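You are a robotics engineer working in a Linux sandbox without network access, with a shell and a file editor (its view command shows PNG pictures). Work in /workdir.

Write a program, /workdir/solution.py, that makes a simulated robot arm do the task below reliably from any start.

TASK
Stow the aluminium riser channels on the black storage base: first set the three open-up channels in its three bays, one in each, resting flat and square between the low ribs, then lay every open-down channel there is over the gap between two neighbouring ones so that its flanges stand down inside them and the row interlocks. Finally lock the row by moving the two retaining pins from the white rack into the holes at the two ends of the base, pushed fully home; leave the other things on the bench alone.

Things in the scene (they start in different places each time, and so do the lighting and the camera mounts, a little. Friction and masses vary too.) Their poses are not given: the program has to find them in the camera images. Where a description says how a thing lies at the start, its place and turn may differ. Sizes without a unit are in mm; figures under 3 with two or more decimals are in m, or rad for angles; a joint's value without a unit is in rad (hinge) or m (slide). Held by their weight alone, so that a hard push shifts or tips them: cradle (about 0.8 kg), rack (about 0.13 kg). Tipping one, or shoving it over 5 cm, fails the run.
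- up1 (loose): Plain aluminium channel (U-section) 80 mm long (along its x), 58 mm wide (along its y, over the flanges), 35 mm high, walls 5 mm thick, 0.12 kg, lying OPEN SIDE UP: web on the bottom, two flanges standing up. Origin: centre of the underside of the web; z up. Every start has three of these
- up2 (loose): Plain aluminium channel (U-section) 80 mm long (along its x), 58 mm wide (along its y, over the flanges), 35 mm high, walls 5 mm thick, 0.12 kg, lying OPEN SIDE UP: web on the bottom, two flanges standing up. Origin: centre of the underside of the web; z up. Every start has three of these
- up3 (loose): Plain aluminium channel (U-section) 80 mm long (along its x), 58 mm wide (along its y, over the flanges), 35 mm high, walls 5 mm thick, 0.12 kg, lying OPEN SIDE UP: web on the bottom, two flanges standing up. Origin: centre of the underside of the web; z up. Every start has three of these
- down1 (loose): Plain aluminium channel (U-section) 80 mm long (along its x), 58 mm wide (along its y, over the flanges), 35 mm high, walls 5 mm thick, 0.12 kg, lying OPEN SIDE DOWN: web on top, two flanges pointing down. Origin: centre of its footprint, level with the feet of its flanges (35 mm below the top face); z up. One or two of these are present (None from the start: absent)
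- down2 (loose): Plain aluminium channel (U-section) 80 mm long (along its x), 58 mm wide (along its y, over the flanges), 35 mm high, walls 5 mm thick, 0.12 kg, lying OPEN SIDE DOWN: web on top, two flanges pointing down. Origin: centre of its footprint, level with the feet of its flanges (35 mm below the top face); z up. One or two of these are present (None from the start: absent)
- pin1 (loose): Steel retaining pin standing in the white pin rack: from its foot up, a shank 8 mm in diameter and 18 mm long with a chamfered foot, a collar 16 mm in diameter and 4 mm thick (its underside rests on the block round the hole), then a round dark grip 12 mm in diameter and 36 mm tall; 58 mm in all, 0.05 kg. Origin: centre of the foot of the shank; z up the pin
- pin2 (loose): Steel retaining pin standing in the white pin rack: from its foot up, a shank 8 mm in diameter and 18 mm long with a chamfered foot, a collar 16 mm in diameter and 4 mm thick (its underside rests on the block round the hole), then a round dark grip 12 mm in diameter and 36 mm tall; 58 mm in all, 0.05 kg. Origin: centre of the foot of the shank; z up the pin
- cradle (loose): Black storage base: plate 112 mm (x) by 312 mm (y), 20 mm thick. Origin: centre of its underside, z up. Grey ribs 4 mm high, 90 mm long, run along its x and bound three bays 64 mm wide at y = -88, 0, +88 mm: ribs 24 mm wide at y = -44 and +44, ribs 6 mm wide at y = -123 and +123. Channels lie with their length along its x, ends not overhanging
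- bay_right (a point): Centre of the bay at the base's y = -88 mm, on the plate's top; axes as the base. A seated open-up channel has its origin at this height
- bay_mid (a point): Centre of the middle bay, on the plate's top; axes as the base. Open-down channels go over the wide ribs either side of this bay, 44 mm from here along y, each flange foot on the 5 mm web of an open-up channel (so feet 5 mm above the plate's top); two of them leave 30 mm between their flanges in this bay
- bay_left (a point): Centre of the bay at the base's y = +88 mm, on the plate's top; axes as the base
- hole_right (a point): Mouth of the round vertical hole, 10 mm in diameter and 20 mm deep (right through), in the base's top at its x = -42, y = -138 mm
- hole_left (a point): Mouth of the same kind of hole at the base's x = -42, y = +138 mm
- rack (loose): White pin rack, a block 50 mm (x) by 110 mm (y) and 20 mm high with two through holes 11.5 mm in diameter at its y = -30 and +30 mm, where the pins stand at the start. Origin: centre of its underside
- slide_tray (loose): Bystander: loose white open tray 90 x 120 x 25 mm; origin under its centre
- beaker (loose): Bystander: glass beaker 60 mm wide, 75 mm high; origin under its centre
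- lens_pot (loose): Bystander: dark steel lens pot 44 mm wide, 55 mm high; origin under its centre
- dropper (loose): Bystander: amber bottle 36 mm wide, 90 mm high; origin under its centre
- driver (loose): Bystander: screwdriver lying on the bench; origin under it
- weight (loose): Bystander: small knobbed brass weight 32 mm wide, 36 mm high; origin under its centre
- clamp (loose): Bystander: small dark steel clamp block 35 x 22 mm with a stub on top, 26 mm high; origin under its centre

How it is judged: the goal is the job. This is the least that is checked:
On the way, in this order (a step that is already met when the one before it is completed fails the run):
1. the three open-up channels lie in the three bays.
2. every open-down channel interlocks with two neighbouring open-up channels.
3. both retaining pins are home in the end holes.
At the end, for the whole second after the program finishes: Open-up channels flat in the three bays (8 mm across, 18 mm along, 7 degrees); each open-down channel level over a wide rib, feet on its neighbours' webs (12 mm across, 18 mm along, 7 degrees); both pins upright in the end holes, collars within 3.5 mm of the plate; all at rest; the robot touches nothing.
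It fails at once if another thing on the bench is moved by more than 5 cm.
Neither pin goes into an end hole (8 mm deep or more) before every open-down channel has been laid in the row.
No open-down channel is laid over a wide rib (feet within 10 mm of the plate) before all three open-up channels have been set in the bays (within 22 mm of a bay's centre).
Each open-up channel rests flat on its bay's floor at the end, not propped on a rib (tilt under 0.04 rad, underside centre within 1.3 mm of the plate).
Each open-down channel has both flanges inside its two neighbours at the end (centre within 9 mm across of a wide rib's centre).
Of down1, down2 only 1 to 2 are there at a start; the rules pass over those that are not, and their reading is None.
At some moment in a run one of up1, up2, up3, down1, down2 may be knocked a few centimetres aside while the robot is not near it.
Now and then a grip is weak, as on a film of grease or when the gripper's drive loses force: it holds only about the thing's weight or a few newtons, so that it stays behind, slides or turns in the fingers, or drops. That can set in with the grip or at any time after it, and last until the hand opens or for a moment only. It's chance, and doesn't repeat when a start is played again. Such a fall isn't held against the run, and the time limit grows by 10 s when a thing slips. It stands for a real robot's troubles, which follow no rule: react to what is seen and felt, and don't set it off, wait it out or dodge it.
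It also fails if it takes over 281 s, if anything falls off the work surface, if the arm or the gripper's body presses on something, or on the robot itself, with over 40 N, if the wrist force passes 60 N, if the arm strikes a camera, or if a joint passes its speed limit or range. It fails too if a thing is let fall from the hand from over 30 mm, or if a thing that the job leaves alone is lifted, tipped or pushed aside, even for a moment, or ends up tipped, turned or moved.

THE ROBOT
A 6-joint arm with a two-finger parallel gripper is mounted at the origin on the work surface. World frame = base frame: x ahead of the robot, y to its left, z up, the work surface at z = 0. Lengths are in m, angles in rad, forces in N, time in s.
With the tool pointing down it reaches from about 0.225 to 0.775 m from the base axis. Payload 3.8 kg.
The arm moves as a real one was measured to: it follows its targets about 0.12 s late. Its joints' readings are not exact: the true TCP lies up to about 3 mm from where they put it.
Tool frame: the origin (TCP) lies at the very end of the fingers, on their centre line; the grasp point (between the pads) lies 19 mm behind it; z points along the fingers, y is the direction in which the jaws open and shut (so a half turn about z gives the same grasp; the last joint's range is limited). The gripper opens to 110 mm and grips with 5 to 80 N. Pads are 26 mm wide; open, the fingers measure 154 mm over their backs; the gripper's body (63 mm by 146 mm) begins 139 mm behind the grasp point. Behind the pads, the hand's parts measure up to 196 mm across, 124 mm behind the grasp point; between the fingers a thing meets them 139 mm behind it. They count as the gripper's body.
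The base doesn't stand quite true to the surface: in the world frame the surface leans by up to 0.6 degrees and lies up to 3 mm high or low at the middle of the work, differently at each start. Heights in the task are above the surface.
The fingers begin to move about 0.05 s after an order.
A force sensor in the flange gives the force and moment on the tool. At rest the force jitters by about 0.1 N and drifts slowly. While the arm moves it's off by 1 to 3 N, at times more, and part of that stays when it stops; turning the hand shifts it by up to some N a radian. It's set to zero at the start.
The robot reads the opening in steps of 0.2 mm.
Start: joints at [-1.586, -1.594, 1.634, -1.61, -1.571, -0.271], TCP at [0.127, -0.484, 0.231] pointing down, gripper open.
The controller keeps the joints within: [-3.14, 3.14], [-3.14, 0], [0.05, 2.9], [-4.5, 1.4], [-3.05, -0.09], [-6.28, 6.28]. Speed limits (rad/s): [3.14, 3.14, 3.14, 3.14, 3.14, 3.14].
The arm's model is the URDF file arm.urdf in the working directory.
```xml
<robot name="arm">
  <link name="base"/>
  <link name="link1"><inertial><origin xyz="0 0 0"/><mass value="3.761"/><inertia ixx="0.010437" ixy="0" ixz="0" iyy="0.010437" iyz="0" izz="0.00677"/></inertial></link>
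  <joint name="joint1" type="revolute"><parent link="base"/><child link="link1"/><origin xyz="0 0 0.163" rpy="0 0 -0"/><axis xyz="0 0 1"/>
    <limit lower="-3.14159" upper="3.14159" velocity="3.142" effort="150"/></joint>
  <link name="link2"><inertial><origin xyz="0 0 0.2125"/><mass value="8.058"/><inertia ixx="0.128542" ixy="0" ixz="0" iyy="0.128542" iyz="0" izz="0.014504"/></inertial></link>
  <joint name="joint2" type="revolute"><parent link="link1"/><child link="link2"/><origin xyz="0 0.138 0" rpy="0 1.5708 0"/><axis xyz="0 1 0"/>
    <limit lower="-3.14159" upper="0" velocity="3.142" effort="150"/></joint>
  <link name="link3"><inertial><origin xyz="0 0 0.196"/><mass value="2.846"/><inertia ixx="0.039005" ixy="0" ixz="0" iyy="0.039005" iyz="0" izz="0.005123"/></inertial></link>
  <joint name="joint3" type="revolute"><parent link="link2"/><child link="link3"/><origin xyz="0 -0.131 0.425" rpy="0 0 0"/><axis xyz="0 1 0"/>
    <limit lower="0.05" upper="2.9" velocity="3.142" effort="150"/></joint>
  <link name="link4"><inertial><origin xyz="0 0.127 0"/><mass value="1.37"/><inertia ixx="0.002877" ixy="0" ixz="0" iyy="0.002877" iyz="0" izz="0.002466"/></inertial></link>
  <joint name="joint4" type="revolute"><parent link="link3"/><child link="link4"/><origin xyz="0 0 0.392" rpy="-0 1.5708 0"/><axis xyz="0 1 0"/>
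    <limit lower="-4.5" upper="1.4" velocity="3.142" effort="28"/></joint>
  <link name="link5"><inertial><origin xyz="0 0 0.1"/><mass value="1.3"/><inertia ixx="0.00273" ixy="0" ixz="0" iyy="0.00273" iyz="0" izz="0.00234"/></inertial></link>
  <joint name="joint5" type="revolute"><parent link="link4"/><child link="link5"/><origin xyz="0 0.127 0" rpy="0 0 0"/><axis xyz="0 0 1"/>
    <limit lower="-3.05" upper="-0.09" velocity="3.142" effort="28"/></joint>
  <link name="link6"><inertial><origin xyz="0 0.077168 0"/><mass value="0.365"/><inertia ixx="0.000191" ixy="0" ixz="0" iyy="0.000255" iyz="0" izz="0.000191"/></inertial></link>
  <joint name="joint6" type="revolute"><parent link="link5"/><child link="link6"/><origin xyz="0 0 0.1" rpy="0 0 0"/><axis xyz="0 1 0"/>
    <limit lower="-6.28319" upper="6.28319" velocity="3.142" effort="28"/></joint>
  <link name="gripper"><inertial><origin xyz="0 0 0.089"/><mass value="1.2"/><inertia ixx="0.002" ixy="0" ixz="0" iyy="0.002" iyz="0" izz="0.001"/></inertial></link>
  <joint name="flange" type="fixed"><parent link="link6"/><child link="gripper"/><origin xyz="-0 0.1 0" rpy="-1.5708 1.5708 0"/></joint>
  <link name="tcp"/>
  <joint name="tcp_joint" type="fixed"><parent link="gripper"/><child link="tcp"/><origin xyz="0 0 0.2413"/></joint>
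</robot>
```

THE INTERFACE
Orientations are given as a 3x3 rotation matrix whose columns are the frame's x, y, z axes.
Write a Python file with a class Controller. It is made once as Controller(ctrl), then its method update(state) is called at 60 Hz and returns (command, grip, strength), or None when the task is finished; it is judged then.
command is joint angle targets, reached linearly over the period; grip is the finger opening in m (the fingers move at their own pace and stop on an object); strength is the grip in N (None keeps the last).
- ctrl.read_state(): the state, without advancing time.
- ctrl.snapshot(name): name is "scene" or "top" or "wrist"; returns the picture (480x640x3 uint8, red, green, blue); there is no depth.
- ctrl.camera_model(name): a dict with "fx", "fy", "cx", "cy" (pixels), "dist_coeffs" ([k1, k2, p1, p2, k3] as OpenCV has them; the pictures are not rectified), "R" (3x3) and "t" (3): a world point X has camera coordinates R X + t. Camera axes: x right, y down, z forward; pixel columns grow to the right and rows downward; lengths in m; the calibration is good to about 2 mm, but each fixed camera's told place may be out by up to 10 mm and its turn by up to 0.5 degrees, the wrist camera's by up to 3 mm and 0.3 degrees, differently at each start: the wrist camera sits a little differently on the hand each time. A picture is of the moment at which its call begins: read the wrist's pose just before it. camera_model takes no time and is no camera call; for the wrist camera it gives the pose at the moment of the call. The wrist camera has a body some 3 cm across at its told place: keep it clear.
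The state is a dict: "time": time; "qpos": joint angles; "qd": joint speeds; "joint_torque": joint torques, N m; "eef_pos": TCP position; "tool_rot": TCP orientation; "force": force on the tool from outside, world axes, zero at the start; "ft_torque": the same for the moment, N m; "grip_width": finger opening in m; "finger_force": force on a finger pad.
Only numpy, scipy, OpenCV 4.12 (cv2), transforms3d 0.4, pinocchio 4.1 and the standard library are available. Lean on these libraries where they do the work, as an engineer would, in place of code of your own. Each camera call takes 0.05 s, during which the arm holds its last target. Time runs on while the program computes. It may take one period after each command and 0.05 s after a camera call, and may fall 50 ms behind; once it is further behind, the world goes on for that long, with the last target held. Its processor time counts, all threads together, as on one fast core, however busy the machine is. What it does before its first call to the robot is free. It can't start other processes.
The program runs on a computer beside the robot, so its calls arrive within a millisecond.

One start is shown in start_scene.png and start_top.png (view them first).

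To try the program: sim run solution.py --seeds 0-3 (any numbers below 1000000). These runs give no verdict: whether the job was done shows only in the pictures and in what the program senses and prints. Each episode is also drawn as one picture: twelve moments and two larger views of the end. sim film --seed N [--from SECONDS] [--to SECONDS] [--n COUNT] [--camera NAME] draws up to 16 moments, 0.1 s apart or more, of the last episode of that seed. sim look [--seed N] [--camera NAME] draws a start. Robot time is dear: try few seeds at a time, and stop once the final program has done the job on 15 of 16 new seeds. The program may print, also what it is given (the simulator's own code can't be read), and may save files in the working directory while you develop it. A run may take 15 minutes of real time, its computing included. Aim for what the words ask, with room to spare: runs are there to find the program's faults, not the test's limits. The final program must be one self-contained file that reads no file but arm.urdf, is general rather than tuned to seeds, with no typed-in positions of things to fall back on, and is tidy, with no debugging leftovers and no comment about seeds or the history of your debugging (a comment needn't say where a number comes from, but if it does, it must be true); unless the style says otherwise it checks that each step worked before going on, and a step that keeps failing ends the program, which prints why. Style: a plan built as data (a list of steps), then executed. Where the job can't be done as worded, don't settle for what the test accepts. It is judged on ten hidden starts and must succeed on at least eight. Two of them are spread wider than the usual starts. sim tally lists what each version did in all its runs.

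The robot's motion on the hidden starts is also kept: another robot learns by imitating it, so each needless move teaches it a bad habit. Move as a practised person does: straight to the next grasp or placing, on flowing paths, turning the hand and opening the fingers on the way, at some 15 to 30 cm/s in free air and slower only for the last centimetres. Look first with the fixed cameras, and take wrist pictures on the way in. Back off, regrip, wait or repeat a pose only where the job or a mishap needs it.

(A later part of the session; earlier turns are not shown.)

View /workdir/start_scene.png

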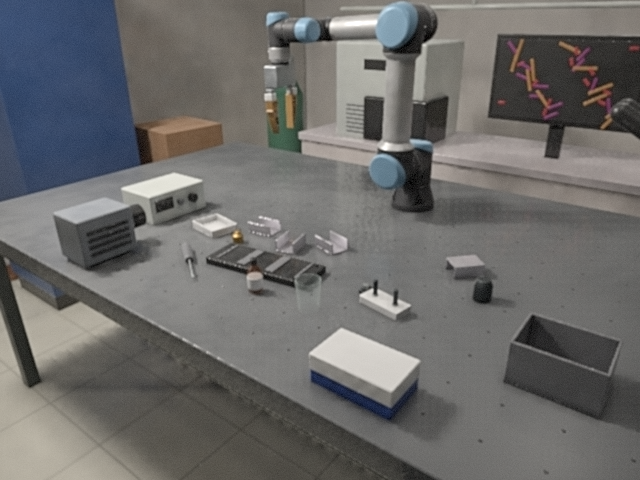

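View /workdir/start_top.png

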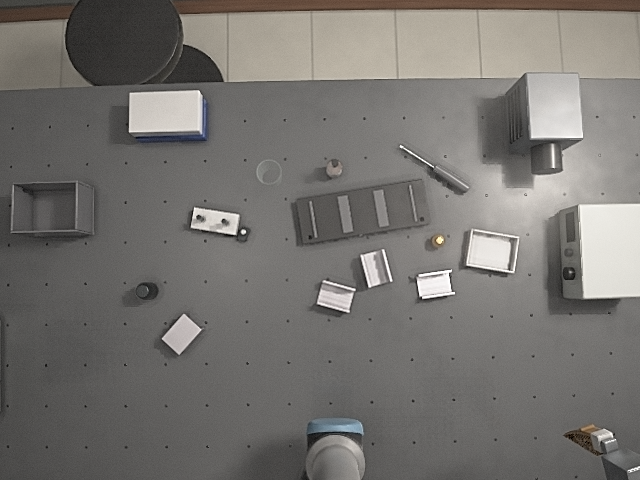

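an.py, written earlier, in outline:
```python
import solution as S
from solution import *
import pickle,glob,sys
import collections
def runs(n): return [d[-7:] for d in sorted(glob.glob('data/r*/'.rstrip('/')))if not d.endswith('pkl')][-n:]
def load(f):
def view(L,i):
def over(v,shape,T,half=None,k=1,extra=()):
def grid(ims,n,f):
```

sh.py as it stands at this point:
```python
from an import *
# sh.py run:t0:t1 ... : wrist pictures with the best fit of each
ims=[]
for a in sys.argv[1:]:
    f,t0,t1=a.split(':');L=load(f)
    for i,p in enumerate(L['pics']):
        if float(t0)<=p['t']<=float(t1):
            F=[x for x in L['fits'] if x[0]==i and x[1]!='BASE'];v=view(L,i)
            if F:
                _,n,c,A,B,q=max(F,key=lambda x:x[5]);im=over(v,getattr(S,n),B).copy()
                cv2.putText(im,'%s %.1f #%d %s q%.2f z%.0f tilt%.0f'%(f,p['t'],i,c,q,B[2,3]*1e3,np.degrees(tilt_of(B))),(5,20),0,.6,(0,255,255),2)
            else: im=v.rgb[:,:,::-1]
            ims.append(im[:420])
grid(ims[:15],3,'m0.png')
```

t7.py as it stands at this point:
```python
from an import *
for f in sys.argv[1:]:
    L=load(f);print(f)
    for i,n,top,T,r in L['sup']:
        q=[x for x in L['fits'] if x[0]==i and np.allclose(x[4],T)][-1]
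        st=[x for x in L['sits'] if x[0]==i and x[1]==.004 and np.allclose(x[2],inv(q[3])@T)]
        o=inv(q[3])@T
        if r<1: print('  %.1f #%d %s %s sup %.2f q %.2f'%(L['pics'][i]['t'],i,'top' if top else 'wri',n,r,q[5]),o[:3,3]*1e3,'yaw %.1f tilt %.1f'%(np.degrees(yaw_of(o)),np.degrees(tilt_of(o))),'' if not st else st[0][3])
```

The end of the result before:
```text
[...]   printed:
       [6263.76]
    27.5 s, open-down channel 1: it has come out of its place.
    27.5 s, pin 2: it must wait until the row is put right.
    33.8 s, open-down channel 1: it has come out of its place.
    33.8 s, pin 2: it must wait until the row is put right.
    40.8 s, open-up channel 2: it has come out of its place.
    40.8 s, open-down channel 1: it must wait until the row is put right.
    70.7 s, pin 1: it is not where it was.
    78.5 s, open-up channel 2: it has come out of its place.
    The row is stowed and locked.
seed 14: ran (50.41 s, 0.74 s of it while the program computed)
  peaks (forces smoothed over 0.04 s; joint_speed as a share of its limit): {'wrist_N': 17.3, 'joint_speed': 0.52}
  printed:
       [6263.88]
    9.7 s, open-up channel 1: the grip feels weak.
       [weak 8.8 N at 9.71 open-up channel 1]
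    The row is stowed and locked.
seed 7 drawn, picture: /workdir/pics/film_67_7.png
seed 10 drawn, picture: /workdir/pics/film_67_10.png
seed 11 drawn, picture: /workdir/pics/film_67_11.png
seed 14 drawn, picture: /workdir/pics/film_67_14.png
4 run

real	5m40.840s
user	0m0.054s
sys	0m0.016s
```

```bash
cd /workdir; cat > t7.py <<'E'
from an import *
ims=[]
for f in sys.argv[1:]:
    L=load(f);print(f,[('%.0f'%t,s[5:]) for t,s in L['out'] if 'STEP' in s] if len(sys.argv)<6 else '')
    for i,n,top,T,r in L['sup']:
        if r<.65:
            q=[x for x in L['fits'] if x[0]==i and np.allclose(x[4],T)][-1]
            print('  %.1f #%d %s %s sup %.2f q %.2f'%(L['pics'][i]['t'],i,'top' if top else 'wri',n,r,q[5]))
            im=over(view(L,i),getattr(S,n),T,*((40,6) if top else (120,2)))
            ims.append(cv2.putText(im.copy(),'%s %.1f %s %.2f'%(f,L['pics'][i]['t'],n,r),(5,20),0,.6,(0,255,255),2))
    for i,p,o,r in L['sits']:
        if not r: print('  notsits #%d %.1f'%(i,L['pics'][i]['t']),p,o[:3,3]*1e3,'yaw %.1f tilt %.1f'%(np.degrees(yaw_of(o)),np.degrees(tilt_of(o))))
if ims: grid(ims[:16],4,'m0.png')
E
python3 t7.py 6263.82 6263.89 6263.76 6263.88
```

View /workdir/m0.png

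```text
6263.82 [('0', 'open-up channel 3 -> right bay'), ('7', 'open-up channel 2 -> middle bay'), ('13', 'open-up channel 1 -> left bay'), ('19', 'open-down channel 1 -> left gap'), ('25', 'pin 1 -> left hole'), ('31', 'pin 2 -> right hole'), ('33', 'open-up channel 3 -> right bay'), ('41', 'pin 2 -> right hole')]
  32.7 #37 top OPEN_UP sup 0.16 q 0.41
  notsits #38 35.4 0.0035 [-29.2  -2.9  -0.2] yaw 179.6 tilt 0.2
6263.89 [('0', 'open-up channel 1 -> right bay'), ('7', 'open-up channel 3 -> middle bay'), ('12', 'open-up channel 2 -> left bay'), ('17', 'open-down channel 1 -> left gap'), ('20', 'open-up channel 2 -> left bay'), ('28', 'open-down channel 1 -> left gap'), ('35', 'pin 1 -> left hole'), ('42', 'open-down channel 1 -> clear'), ('48', 'open-up channel 3 -> middle bay'), ('50', 'open-down channel 1 -> left gap'), ('55', 'pin 2 -> right hole')]
  20.0 #23 top OPEN_UP sup 0.15 q 0.36
  41.9 #45 wri OPEN_UP sup 0.06 q 0.00
  notsits #24 22.7 0.0035 [45.5 -2.4  1.3] yaw 178.6 tilt 1.1
6263.76 [('0', 'open-up channel 1 -> right bay'), ('7', 'open-up channel 3 -> left bay'), ('12', 'open-up channel 2 -> middle bay'), ('17', 'open-down channel 1 -> left gap'), ('24', 'pin 2 -> left hole'), ('28', 'open-down channel 1 -> left gap'), ('31', 'pin 2 -> left hole'), ('34', 'open-down channel 1 -> left gap'), ('41', 'open-down channel 1 -> clear'), ('44', 'open-up channel 2 -> middle bay'), ('55', 'open-down channel 1 -> left gap'), ('61', 'pin 2 -> left hole'), ('69', 'pin 1 -> right hole'), ('71', 'pin 1 -> right hole'), ('79', 'open-down channel 1 -> clear'), ('85', 'open-up channel 2 -> middle bay'), ('92', 'open-down channel 1 -> left gap')]
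  27.5 #30 top INTERLOCKED sup 0.00 q 0.13
  33.8 #34 top INTERLOCKED sup 0.00 q 0.12
  40.8 #39 wri OPEN_UP sup 0.03 q 0.16
  78.5 #75 wri OPEN_UP sup 0.04 q 0.00
  notsits #35 36.9 0.0035 [6.4 0.3 0.3] yaw 5.0 tilt 0.1
  notsits #44 49.9 0.0035 [19.1  4.1  1.6] yaw -179.2 tilt 1.8
  notsits #80 86.3 0.0035 [-0.1  2.8  3.3] yaw -180.0 tilt 3.9
6263.88 [('0', 'open-up channel 3 -> right bay'), ('7', 'open-up channel 1 -> middle bay'), ('14', 'open-up channel 2 -> left bay'), ('21', 'open-down channel 2 -> left gap'), ('27', 'open-down channel 1 -> right gap'), ('33', 'pin 1 -> left hole'), ('41', 'pin 2 -> right hole')]
  27.4 #27 wri INTERLOCKED sup 0.55 q 0.69
  48.7 #48 wri OPEN_UP sup 0.60 q 0.36
```

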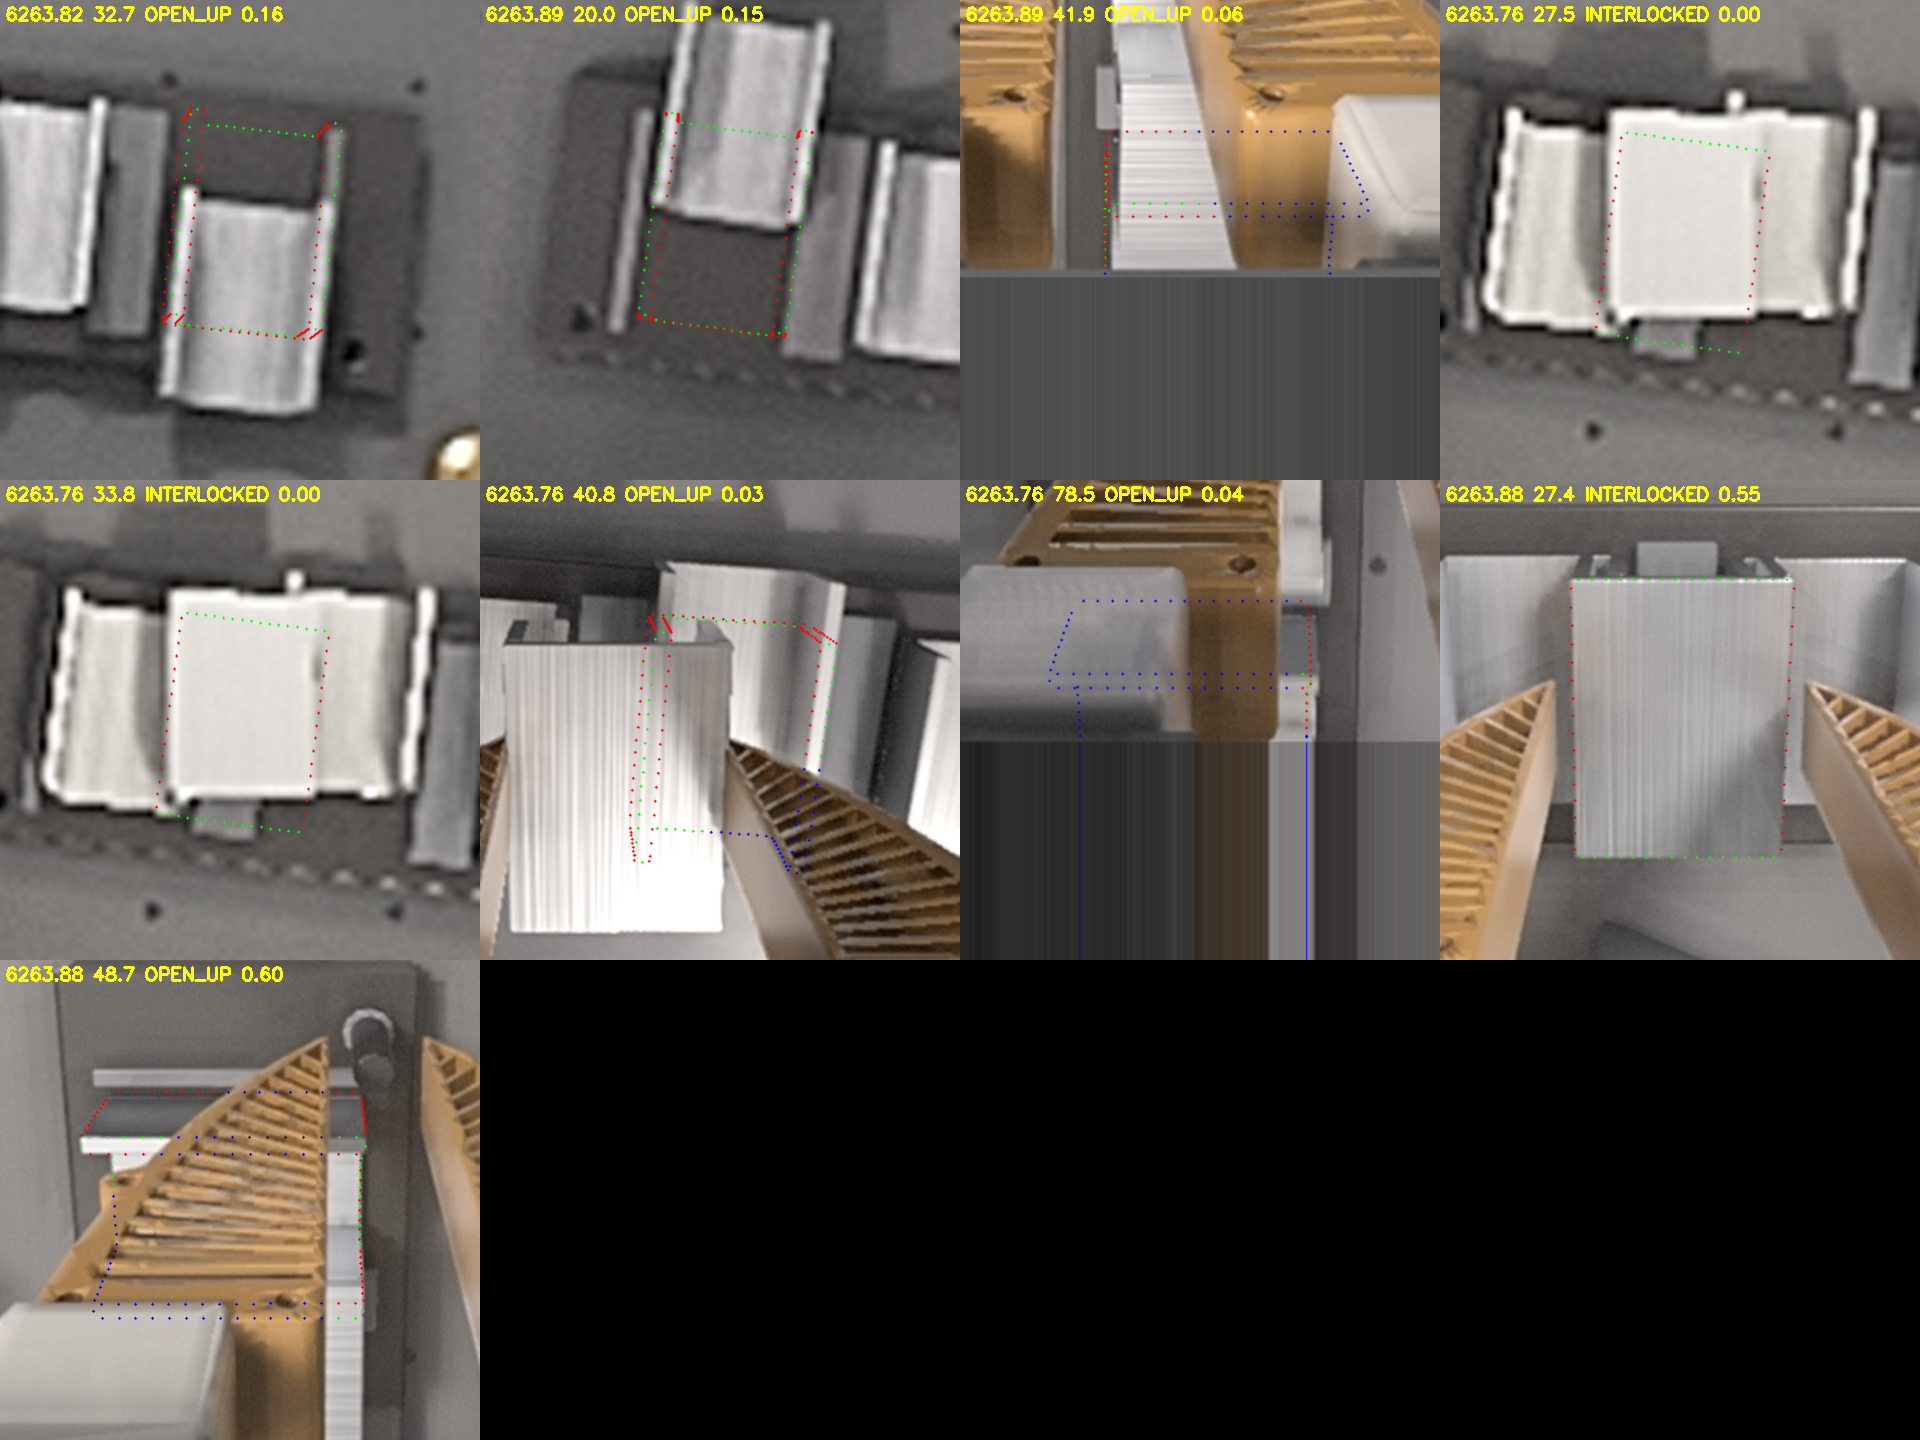

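```bash
cd /workdir; python3 an.py 6263.76 49 90 | grep -v "see_load\|genexpr\|discount" | cut -c1-150; python3 sh.py 6263.76:54:55 6263.76:58:61 6263.76:70:72 6263.76:79:87
```

View /workdir/m0.png

```text
49.9 pic44 BASE see_base [669.4 -78.3  -3.3] yaw -7.01 tilt [-0.6 -0.1] d=[-2.4 -3.1 -0.1] q=0.66
49.9 pic44 OPEN_DOWN spot_channel [689.6 -72.6  24.1] yaw 173.34 tilt [ 2.8 -7.4] d=[-0.5 -4.1  5.5] q=0.54
51.3 pic45 OPEN_UP see_channel [688.1 -76.3  17.8] yaw 173.24 tilt [-0.3  0.1] d=[ 0.6 -0.2 -0.7] q=0.96
51.5 pic46 OPEN_UP see_channel [688.1 -76.5  16.4] yaw 173.74 tilt [-0.3 -0. ] d=[ 0.   0.2 -1.3] q=0.93
53.1 pic47 OPEN_UP check_row [668.8   9.5  20. ] yaw -8.15 tilt [-0.6 -0.1] d=[2.6 3.  0. ] q=0.15
53.1 pic47 OPEN_UP check_row [ 640.9 -167.3   19.3] yaw -8.15 tilt [-0.6 -0.1] d=[-0.  0. -0.] q=0.00
53.9 pic48 BASE see_base [668.7 -76.9  -1.9] yaw -6.95 tilt [-0.6 -0.1] d=[-0.8  1.2  1.4] q=0.58
53.9 pic48 OPEN_UP check_row [680.6  10.6  18.4] yaw -6.87 tilt [-0.6  0.2] d=[1.3 0.4 0.1] q=0.71
53.9 pic48 OPEN_UP check_row [ 656.9 -164.2   18.7] yaw -6.58 tilt [-0.7  0.6] d=[-1.   0.   0.8] q=0.63
54.1 pic49 BASE see_base [668.5 -76.6  -4.3] yaw -6.98 tilt [-0.6  0. ] d=[-0.3  0.3 -2.4] q=0.70
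54.1 pic49 OPEN_UP check_row [680.3  11.2  15.8] yaw -6.88 tilt [-0.6  0.1] d=[1.3 0.6 0. ] q=0.89
54.1 pic49 OPEN_UP check_row [ 656.6 -163.8   15.7] yaw -6.40 tilt [-0.9  0.1] d=[-1.  0.  0.] q=0.73
54.8 pic50 OPEN_UP check_row [665.    8.6  18.8] yaw -8.13 tilt [-0.6 -0. ] d=[ 0. -0.  0.] q=0.00
54.8 pic50 OPEN_UP check_row [ 640.1 -165.6   18.5] yaw -8.13 tilt [-0.6 -0. ] d=[0. 0. 0.] q=0.00
54.8 feel z-floor=6.5
55.4 pic51 BASE see_base [668.9 -76.5  -1.6] yaw -6.95 tilt [-0.6 -0. ] d=[0.4 0.1 2.7] q=0.58
55.4 pic51 OPEN_UP confirm [668.2 -76.2  18.7] yaw -6.77 tilt [ 0.4 -0.6] d=[-0.5  0.3  0.3] q=0.75
55.4 pic51 OPEN_UP check_row [680.8  11.4  19.5] yaw -6.97 tilt [-0.7 -0.3] d=[1.4 0.8 0.9] q=0.79
55.4 pic51 OPEN_UP check_row [668.2 -76.2  18.7] yaw -6.79 tilt [ 0.4 -0.6] d=[-0.5  0.3  0.3] q=0.75
55.4 pic51 OPEN_UP check_row [ 657.  -164.2   19.3] yaw -6.34 tilt [-0.7  1.1] d=[-1.  -0.4  1. ] q=0.69
55.4 STEP open-down channel 1 -> left gap
56.3 pic52 OPEN_DOWN see_channel [524.2  -7.9  -1.4] yaw 46.45 tilt [ 0. -0.] d=[-0.1 -0.5  3.5] q=0.86
56.6 pic53 OPEN_DOWN see_channel [524.4  -7.8  -6.4] yaw 46.58 tilt [ 0. -0.] d=[ 0.6 -1.2 -4.4] q=0.92
57.2 pic54 OPEN_UP check_row [665.3   8.7  21.6] yaw -8.10 tilt [-0.6 -0.1] d=[-0. -0.  0.] q=0.00
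57.2 pic54 OPEN_UP check_row [656.6 -77.7  21.4] yaw -8.10 tilt [-0.6 -0.1] d=[3.6 1.3 0. ] q=0.33
57.2 pic54 OPEN_UP check_row [ 643.6 -164.    21.2] yaw -8.10 tilt [-0.6 -0.1] d=[2.9 2.  0. ] q=0.78
58.8 pic55 BASE see_base [671.  -76.5  -2.8] yaw -7.27 tilt [-0.6 -0.1] d=[ 2.1  0.3 -1.3] q=0.47
58.8 pic55 OPEN_UP check_row [683.   11.1  17.4] yaw -7.27 tilt [-0.6 -0.1] d=[ 1.1  0.5 -0. ] q=0.75
58.8 pic55 OPEN_UP check_row [672.2 -76.4  17.2] yaw -7.27 tilt [-0.6 -0.1] d=[ 1.4  0.3 -0. ] q=0.66
58.8 pic55 OPEN_UP check_row [ 658.3 -163.3   16.9] yaw -7.27 tilt [-0.6 -0.1] d=[-1.4  0.4  0. ] q=0.88
59.1 pic56 BASE see_base [670.3 -76.3  -4. ] yaw -7.11 tilt [-0.6  0. ] d=[-0.7  0.1 -1.2] q=0.63
59.1 pic56 OPEN_UP check_row [682.5  11.2  15.8] yaw -6.91 tilt [-0.7  0.1] d=[ 1.5  0.4 -0.4] q=0.58
59.1 pic56 OPEN_UP check_row [670.2 -76.3  15.5] yaw -7.25 tilt [-0.7  0. ] d=[ 0.2  0.  -0.5] q=0.56
59.1 pic56 OPEN_UP check_row [ 658.1 -163.    16.7] yaw -6.71 tilt [-0.5 -0.1] d=[-1.1  0.5  0.8] q=0.91
60.1 pic57 OPEN_UP check_row [666.9   8.8  19.1] yaw -8.25 tilt [-0.6 -0. ] d=[-0. -0.  0.] q=0.00
60.1 pic57 OPEN_UP check_row [654.3 -78.3  19. ] yaw -8.25 tilt [-0.6 -0. ] d=[ 0. -0. -0.] q=0.00
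60.1 pic57 OPEN_UP check_row [ 641.7 -165.3   18.8] yaw -8.25 tilt [-0.6 -0. ] d=[ 0. -0.  0.] q=0.00
60.1 feel z-floor=4.5
60.7 pic58 BASE see_base [669.9 -76.6  -1.8] yaw -7.07 tilt [-0.6  0. ] d=[-0.3 -0.3  2.2] q=0.61
60.7 pic58 INTERLOCKED confirm [675.5 -32.7  23.2] yaw -7.14 tilt [-0.3 -0.1] d=[ 0.4  0.3 -0.1] q=0.95
60.7 pic58 INTERLOCKED check_row [675.4 -32.7  23.2] yaw -7.12 tilt [-0.3 -0.1] d=[ 0.3  0.3 -0.1] q=0.95
60.7 pic58 OPEN_UP check_row [681.4  11.2  18.7] yaw -6.66 tilt [-0.5  0.1] d=[0.8 0.6 0.4] q=0.43
60.7 pic58 OPEN_UP check_row [669.5 -76.5  18.8] yaw -6.83 tilt [-0.5  0. ] d=[-0.2  0.   0.6] q=0.41
60.7 pic58 OPEN_UP check_row [ 657.8 -164.3   19.6] yaw -6.33 tilt [-0.5  1.9] d=[-1.  -0.5  1.4] q=0.88
60.7 STEP pin 2 -> left hole
62.8 pic59 RACK see_pin [501.1 420.3  -7.5] yaw -30.46 tilt [ 0. -0.] d=[ 2.1 -0.3 -0. ] q=0.34
62.8 pic59 PIN_IN_RACK see_pin [515.1 446.1  -6.5] yaw -30.58 tilt [-0.  0.] d=[-1.5  1.9  0. ] q=0.65
63.0 pic60 RACK see_pin [500.9 418.3  -7.5] yaw -30.66 tilt [ 0. -0.] d=[ 0.3 -1.4  0. ] q=0.53
63.0 pic60 PIN_IN_RACK see_pin [515.6 445.2  -5.5] yaw -30.66 tilt [-0.  0.] d=[0.2 1.1 0. ] q=0.64
63.7 pic61 INTERLOCKED check_row [664.1 -34.1  26.3] yaw -8.21 tilt [-0.5 -0. ] d=[3.7 1.5 0. ] q=0.92
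63.7 pic61 OPEN_UP check_row [669.6   9.7  21.4] yaw -8.21 tilt [-0.5 -0. ] d=[2.9 1.6 0. ] q=0.72
63.7 pic61 OPEN_UP check_row [656.4 -77.7  21.2] yaw -8.21 tilt [-0.5 -0. ] d=[2.3 1.2 0. ] q=0.72
63.7 pic61 OPEN_UP check_row [ 643.5 -164.    21. ] yaw -8.21 tilt [-0.5 -0. ] d=[1.8 1.9 0. ] q=0.90
66.1 pic62 HOLE insert.look [649.5  64.3  16.7] yaw -6.80 tilt [-0.6 -0.1] d=[0.4 0.4 0. ] q=0.62
66.5 pic63 HOLE insert.look [646.7  66.6  16.7] yaw -6.80 tilt [-0.6 -0.1] d=[ 0.3  0.3 -0. ] q=0.73
68.3 pic64 INTERLOCKED check_row [660.2 -35.   26.3] yaw -8.21 tilt [-0.5 -0. ] d=[0. 0. 0.] q=0.00
68.3 pic64 OPEN_UP check_row [666.5   8.6  21.4] yaw -8.21 tilt [-0.5 -0. ] d=[0. 0. 0.] q=0.00
68.3 pic64 OPEN_UP check_row [656.6 -77.6  21.2] yaw -8.21 tilt [-0.5 -0. ] d=[2.5 1.3 0. ] q=0.21
68.3 pic64 OPEN_UP check_row [ 643.6 -164.5   21. ] yaw -8.21 tilt [-0.5 -0. ] d=[2.1 1.4 0. ] q=0.40
68.3 feel z-floor=7.3
68.9 pic65 PIN_IN_BASE confirm [647.2  67.3  -1.3] yaw -6.80 tilt [-0.6 -0.1] d=[ 0.4  0.8 -0. ] q=0.81
68.9 pic65 INTERLOCKED check_row [678.7 -31.4  23.3] yaw -7.07 tilt [-0.6  0. ] d=[3.5 1.9 0. ] q=0.92
68.9 pic65 OPEN_UP check_row [683.9  12.7  18.4] yaw -7.07 tilt [-0.6  0. ] d=[3.2 2.4 0. ] q=0.73
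68.9 pic65 OPEN_UP check_row [669.7 -76.6  18.2] yaw -7.07 tilt [-0.6  0. ] d=[-0. -0.  0.] q=0.00
68.9 pic65 OPEN_UP check_row [ 658.9 -163.9   18.2] yaw -7.07 tilt [-0.6  0. ] d=[ 0. -0. -0.] q=0.00
68.9 STEP pin 1 -> right hole
70.4 pic66 RACK see_pin [495.9 421.8  -7.5] yaw -30.15 tilt [ 0. -0.] d=[-0.6 -0.9  0. ] q=0.42
70.4 pic66 PIN_IN_RACK see_pin [483.  395.8  -6.6] yaw -31.49 tilt [ 0. -0.] d=[0.3 0.6 0. ] q=0.63
70.7 pic67 RACK see_pin [497.7 417.5  -7.5] yaw -30.34 tilt [ 0. -0.] d=[-0.6 -1.3  0. ] q=0.70
70.7 pic67 PIN_IN_RACK see_pin [481.  395.1  -6.6] yaw -31.17 tilt [ 0. -0.] d=[1.1 1.3 0. ] q=0.13
70.9 STEP pin 1 -> right hole
71.6 pic68 BASE see_base [669.9 -76.6  -1.8] yaw -7.07 tilt [-0.6  0. ] d=[ 0. -0. -0.] q=0.00
71.6 pic68 BASE see_base [ 635.9 -110.6   -1.8] yaw -10.07 tilt [-0.6  0. ] d=[ 0. -0.  0.] q=0.00
71.6 pic68 PIN_IN_RACK spot_pin [484.7 394.   -5.5] yaw -30.34 tilt [0. 0.] d=[0.7 3.2 0. ] q=0.76
71.9 pic69 RACK see_pin [499.5 419.7  -7.5] yaw -30.34 tilt [ 0. -0.] d=[-0.3  0.   0. ] q=0.57
71.9 pic69 PIN_IN_RACK see_pin [484.9 393.9  -5.5] yaw -30.34 tilt [-0.  0.] d=[-0.2 -2.7  0. ] q=0.81
72.2 pic70 RACK see_pin [498.2 417.3  -7.5] yaw -30.37 tilt [ 0. -0.] d=[-0.9 -1.   0. ] q=0.70
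72.2 pic70 PIN_IN_RACK see_pin [484.7 393.5  -5.5] yaw -30.37 tilt [-0. -0.] d=[-0.2 -0.5  0. ] q=0.81
72.9 pic71 INTERLOCKED check_row [664.1 -34.1  26.3] yaw -8.21 tilt [-0.5 -0. ] d=[3.7 1.5 0. ] q=0.92
72.9 pic71 OPEN_UP check_row [669.6   9.7  21.4] yaw -8.21 tilt [-0.5 -0. ] d=[2.9 1.6 0. ] q=0.72
72.9 pic71 OPEN_UP check_row [656.4 -77.7  21.2] yaw -8.21 tilt [-0.5 -0. ] d=[2.3 1.2 0. ] q=0.71
72.9 pic71 OPEN_UP check_row [ 643.5 -164.    21. ] yaw -8.21 tilt [-0.5 -0. ] d=[1.8 1.9 0. ] q=0.90
76.0 pic72 HOLE insert.look [ 610.6 -209.6   18. ] yaw -6.95 tilt [-0.2  0.2] d=[ 0.4  0.4 -0. ] q=0.54
76.2 pic73 HOLE insert.look [ 608.6 -208.4   18. ] yaw -6.95 tilt [-0.2  0.2] d=[ 0.1  0.2 -0. ] q=0.55
78.0 pic74 INTERLOCKED check_row [664.  -34.7  26.3] yaw -8.21 tilt [-0.5 -0. ] d=[3.7 0.9 0. ] q=0.94
78.0 pic74 OPEN_UP check_row [669.6   9.5  21.4] yaw -8.21 tilt [-0.5 -0. ] d=[3.  1.4 0. ] q=0.72
78.0 pic74 OPEN_UP check_row [656.4 -77.6  21.2] yaw -8.21 tilt [-0.5 -0. ] d=[2.3 1.3 0. ] q=0.71
78.0 pic74 OPEN_UP check_row [ 641.4 -165.6   21. ] yaw -8.21 tilt [-0.5 -0. ] d=[0. 0. 0.] q=0.00
78.0 feel z-floor=6.7
78.5 pic75 PIN_IN_BASE confirm [ 609.3 -206.9    0. ] yaw -6.95 tilt [-0.2  0.2] d=[ 0.4  1.6 -0. ] q=0.82
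78.5 pic75 INTERLOCKED check_row [675.1 -32.9  23.3] yaw -7.07 tilt [-0.6  0. ] d=[ 0. -0. -0.] q=0.00
78.5 pic75 OPEN_UP check_row [680.5  10.7  18.3] yaw -7.07 tilt [-0.6  0. ] d=[ 0. -0. -0.] q=0.00
78.5 pic75 OPEN_UP check_row [669.7 -76.6  18.2] yaw -7.07 tilt [-0.6  0. ] d=[-0. -0.  0.] q=0.00
78.5 pic75 OPEN_UP check_row [ 655.6 -162.    18.1] yaw -7.07 tilt [-0.6  0. ] d=[-3.5  1.5  0. ] q=0.34
78.5 STEP open-down channel 1 -> clear
79.9 pic76 INTERLOCKED see_channel [676.2 -31.9  22. ] yaw -6.36 tilt [-0.9  0.1] d=[ 0.7  0.8 -1.2] q=0.96
80.2 pic77 INTERLOCKED see_channel [676.7 -32.6  21.4] yaw -6.82 tilt [-1.2  0.2] d=[ 0.5 -0.6 -0.6] q=0.93
81.7 pic78 OPEN_UP check_row [666.5   8.6  21.4] yaw -8.21 tilt [-0.5 -0. ] d=[0. 0. 0.] q=0.00
81.7 pic78 OPEN_UP check_row [ 641.4 -165.6   21. ] yaw -8.21 tilt [-0.5 -0. ] d=[0. 0. 0.] q=0.00
84.6 pic79 OPEN_UP check_row [666.5   8.6  21.4] yaw -8.21 tilt [-0.5 -0. ] d=[0. 0. 0.] q=0.00
84.6 pic79 OPEN_UP check_row [ 643.8 -164.2   21. ] yaw -8.21 tilt [-0.5 -0. ] d=[2.2 1.8 0. ] q=0.76
84.6 feel z-floor=8.0
84.8 STEP open-up channel 2 -> middle bay
86.3 pic80 BASE see_base [669.4 -76.9  -3.3] yaw -6.84 tilt [-0.5  0. ] d=[-0.5 -0.4 -1.6] q=0.81
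86.3 pic80 OPEN_DOWN spot_channel [670.5 -87.6   2.6] yaw 173.45 tilt [-3.8 18.1] d=[ -2.5  14.4 -16.4] q=0.50
87.8 pic81 OPEN_UP see_channel [670.  -73.8  18.1] yaw 172.43 tilt [-0.2 -4. ] d=[-0.5 -0.2 -1.9] q=0.88
88.0 pic82 OPEN_UP see_channel [669.  -76.2  15.8] yaw 173.22 tilt [ 0.3 -0.3] d=[ 0.6  2.7 -2.1] q=0.88
89.6 pic83 OPEN_UP check_row [665.6   8.3  19.7] yaw -7.98 tilt [-0.5 -0. ] d=[ 0. -0. -0.] q=0.00
89.6 pic83 OPEN_UP check_row [ 641.2 -166.    19.5] yaw -7.98 tilt [-0.5 -0. ] d=[ 0. -0.  0.] q=0.00
```

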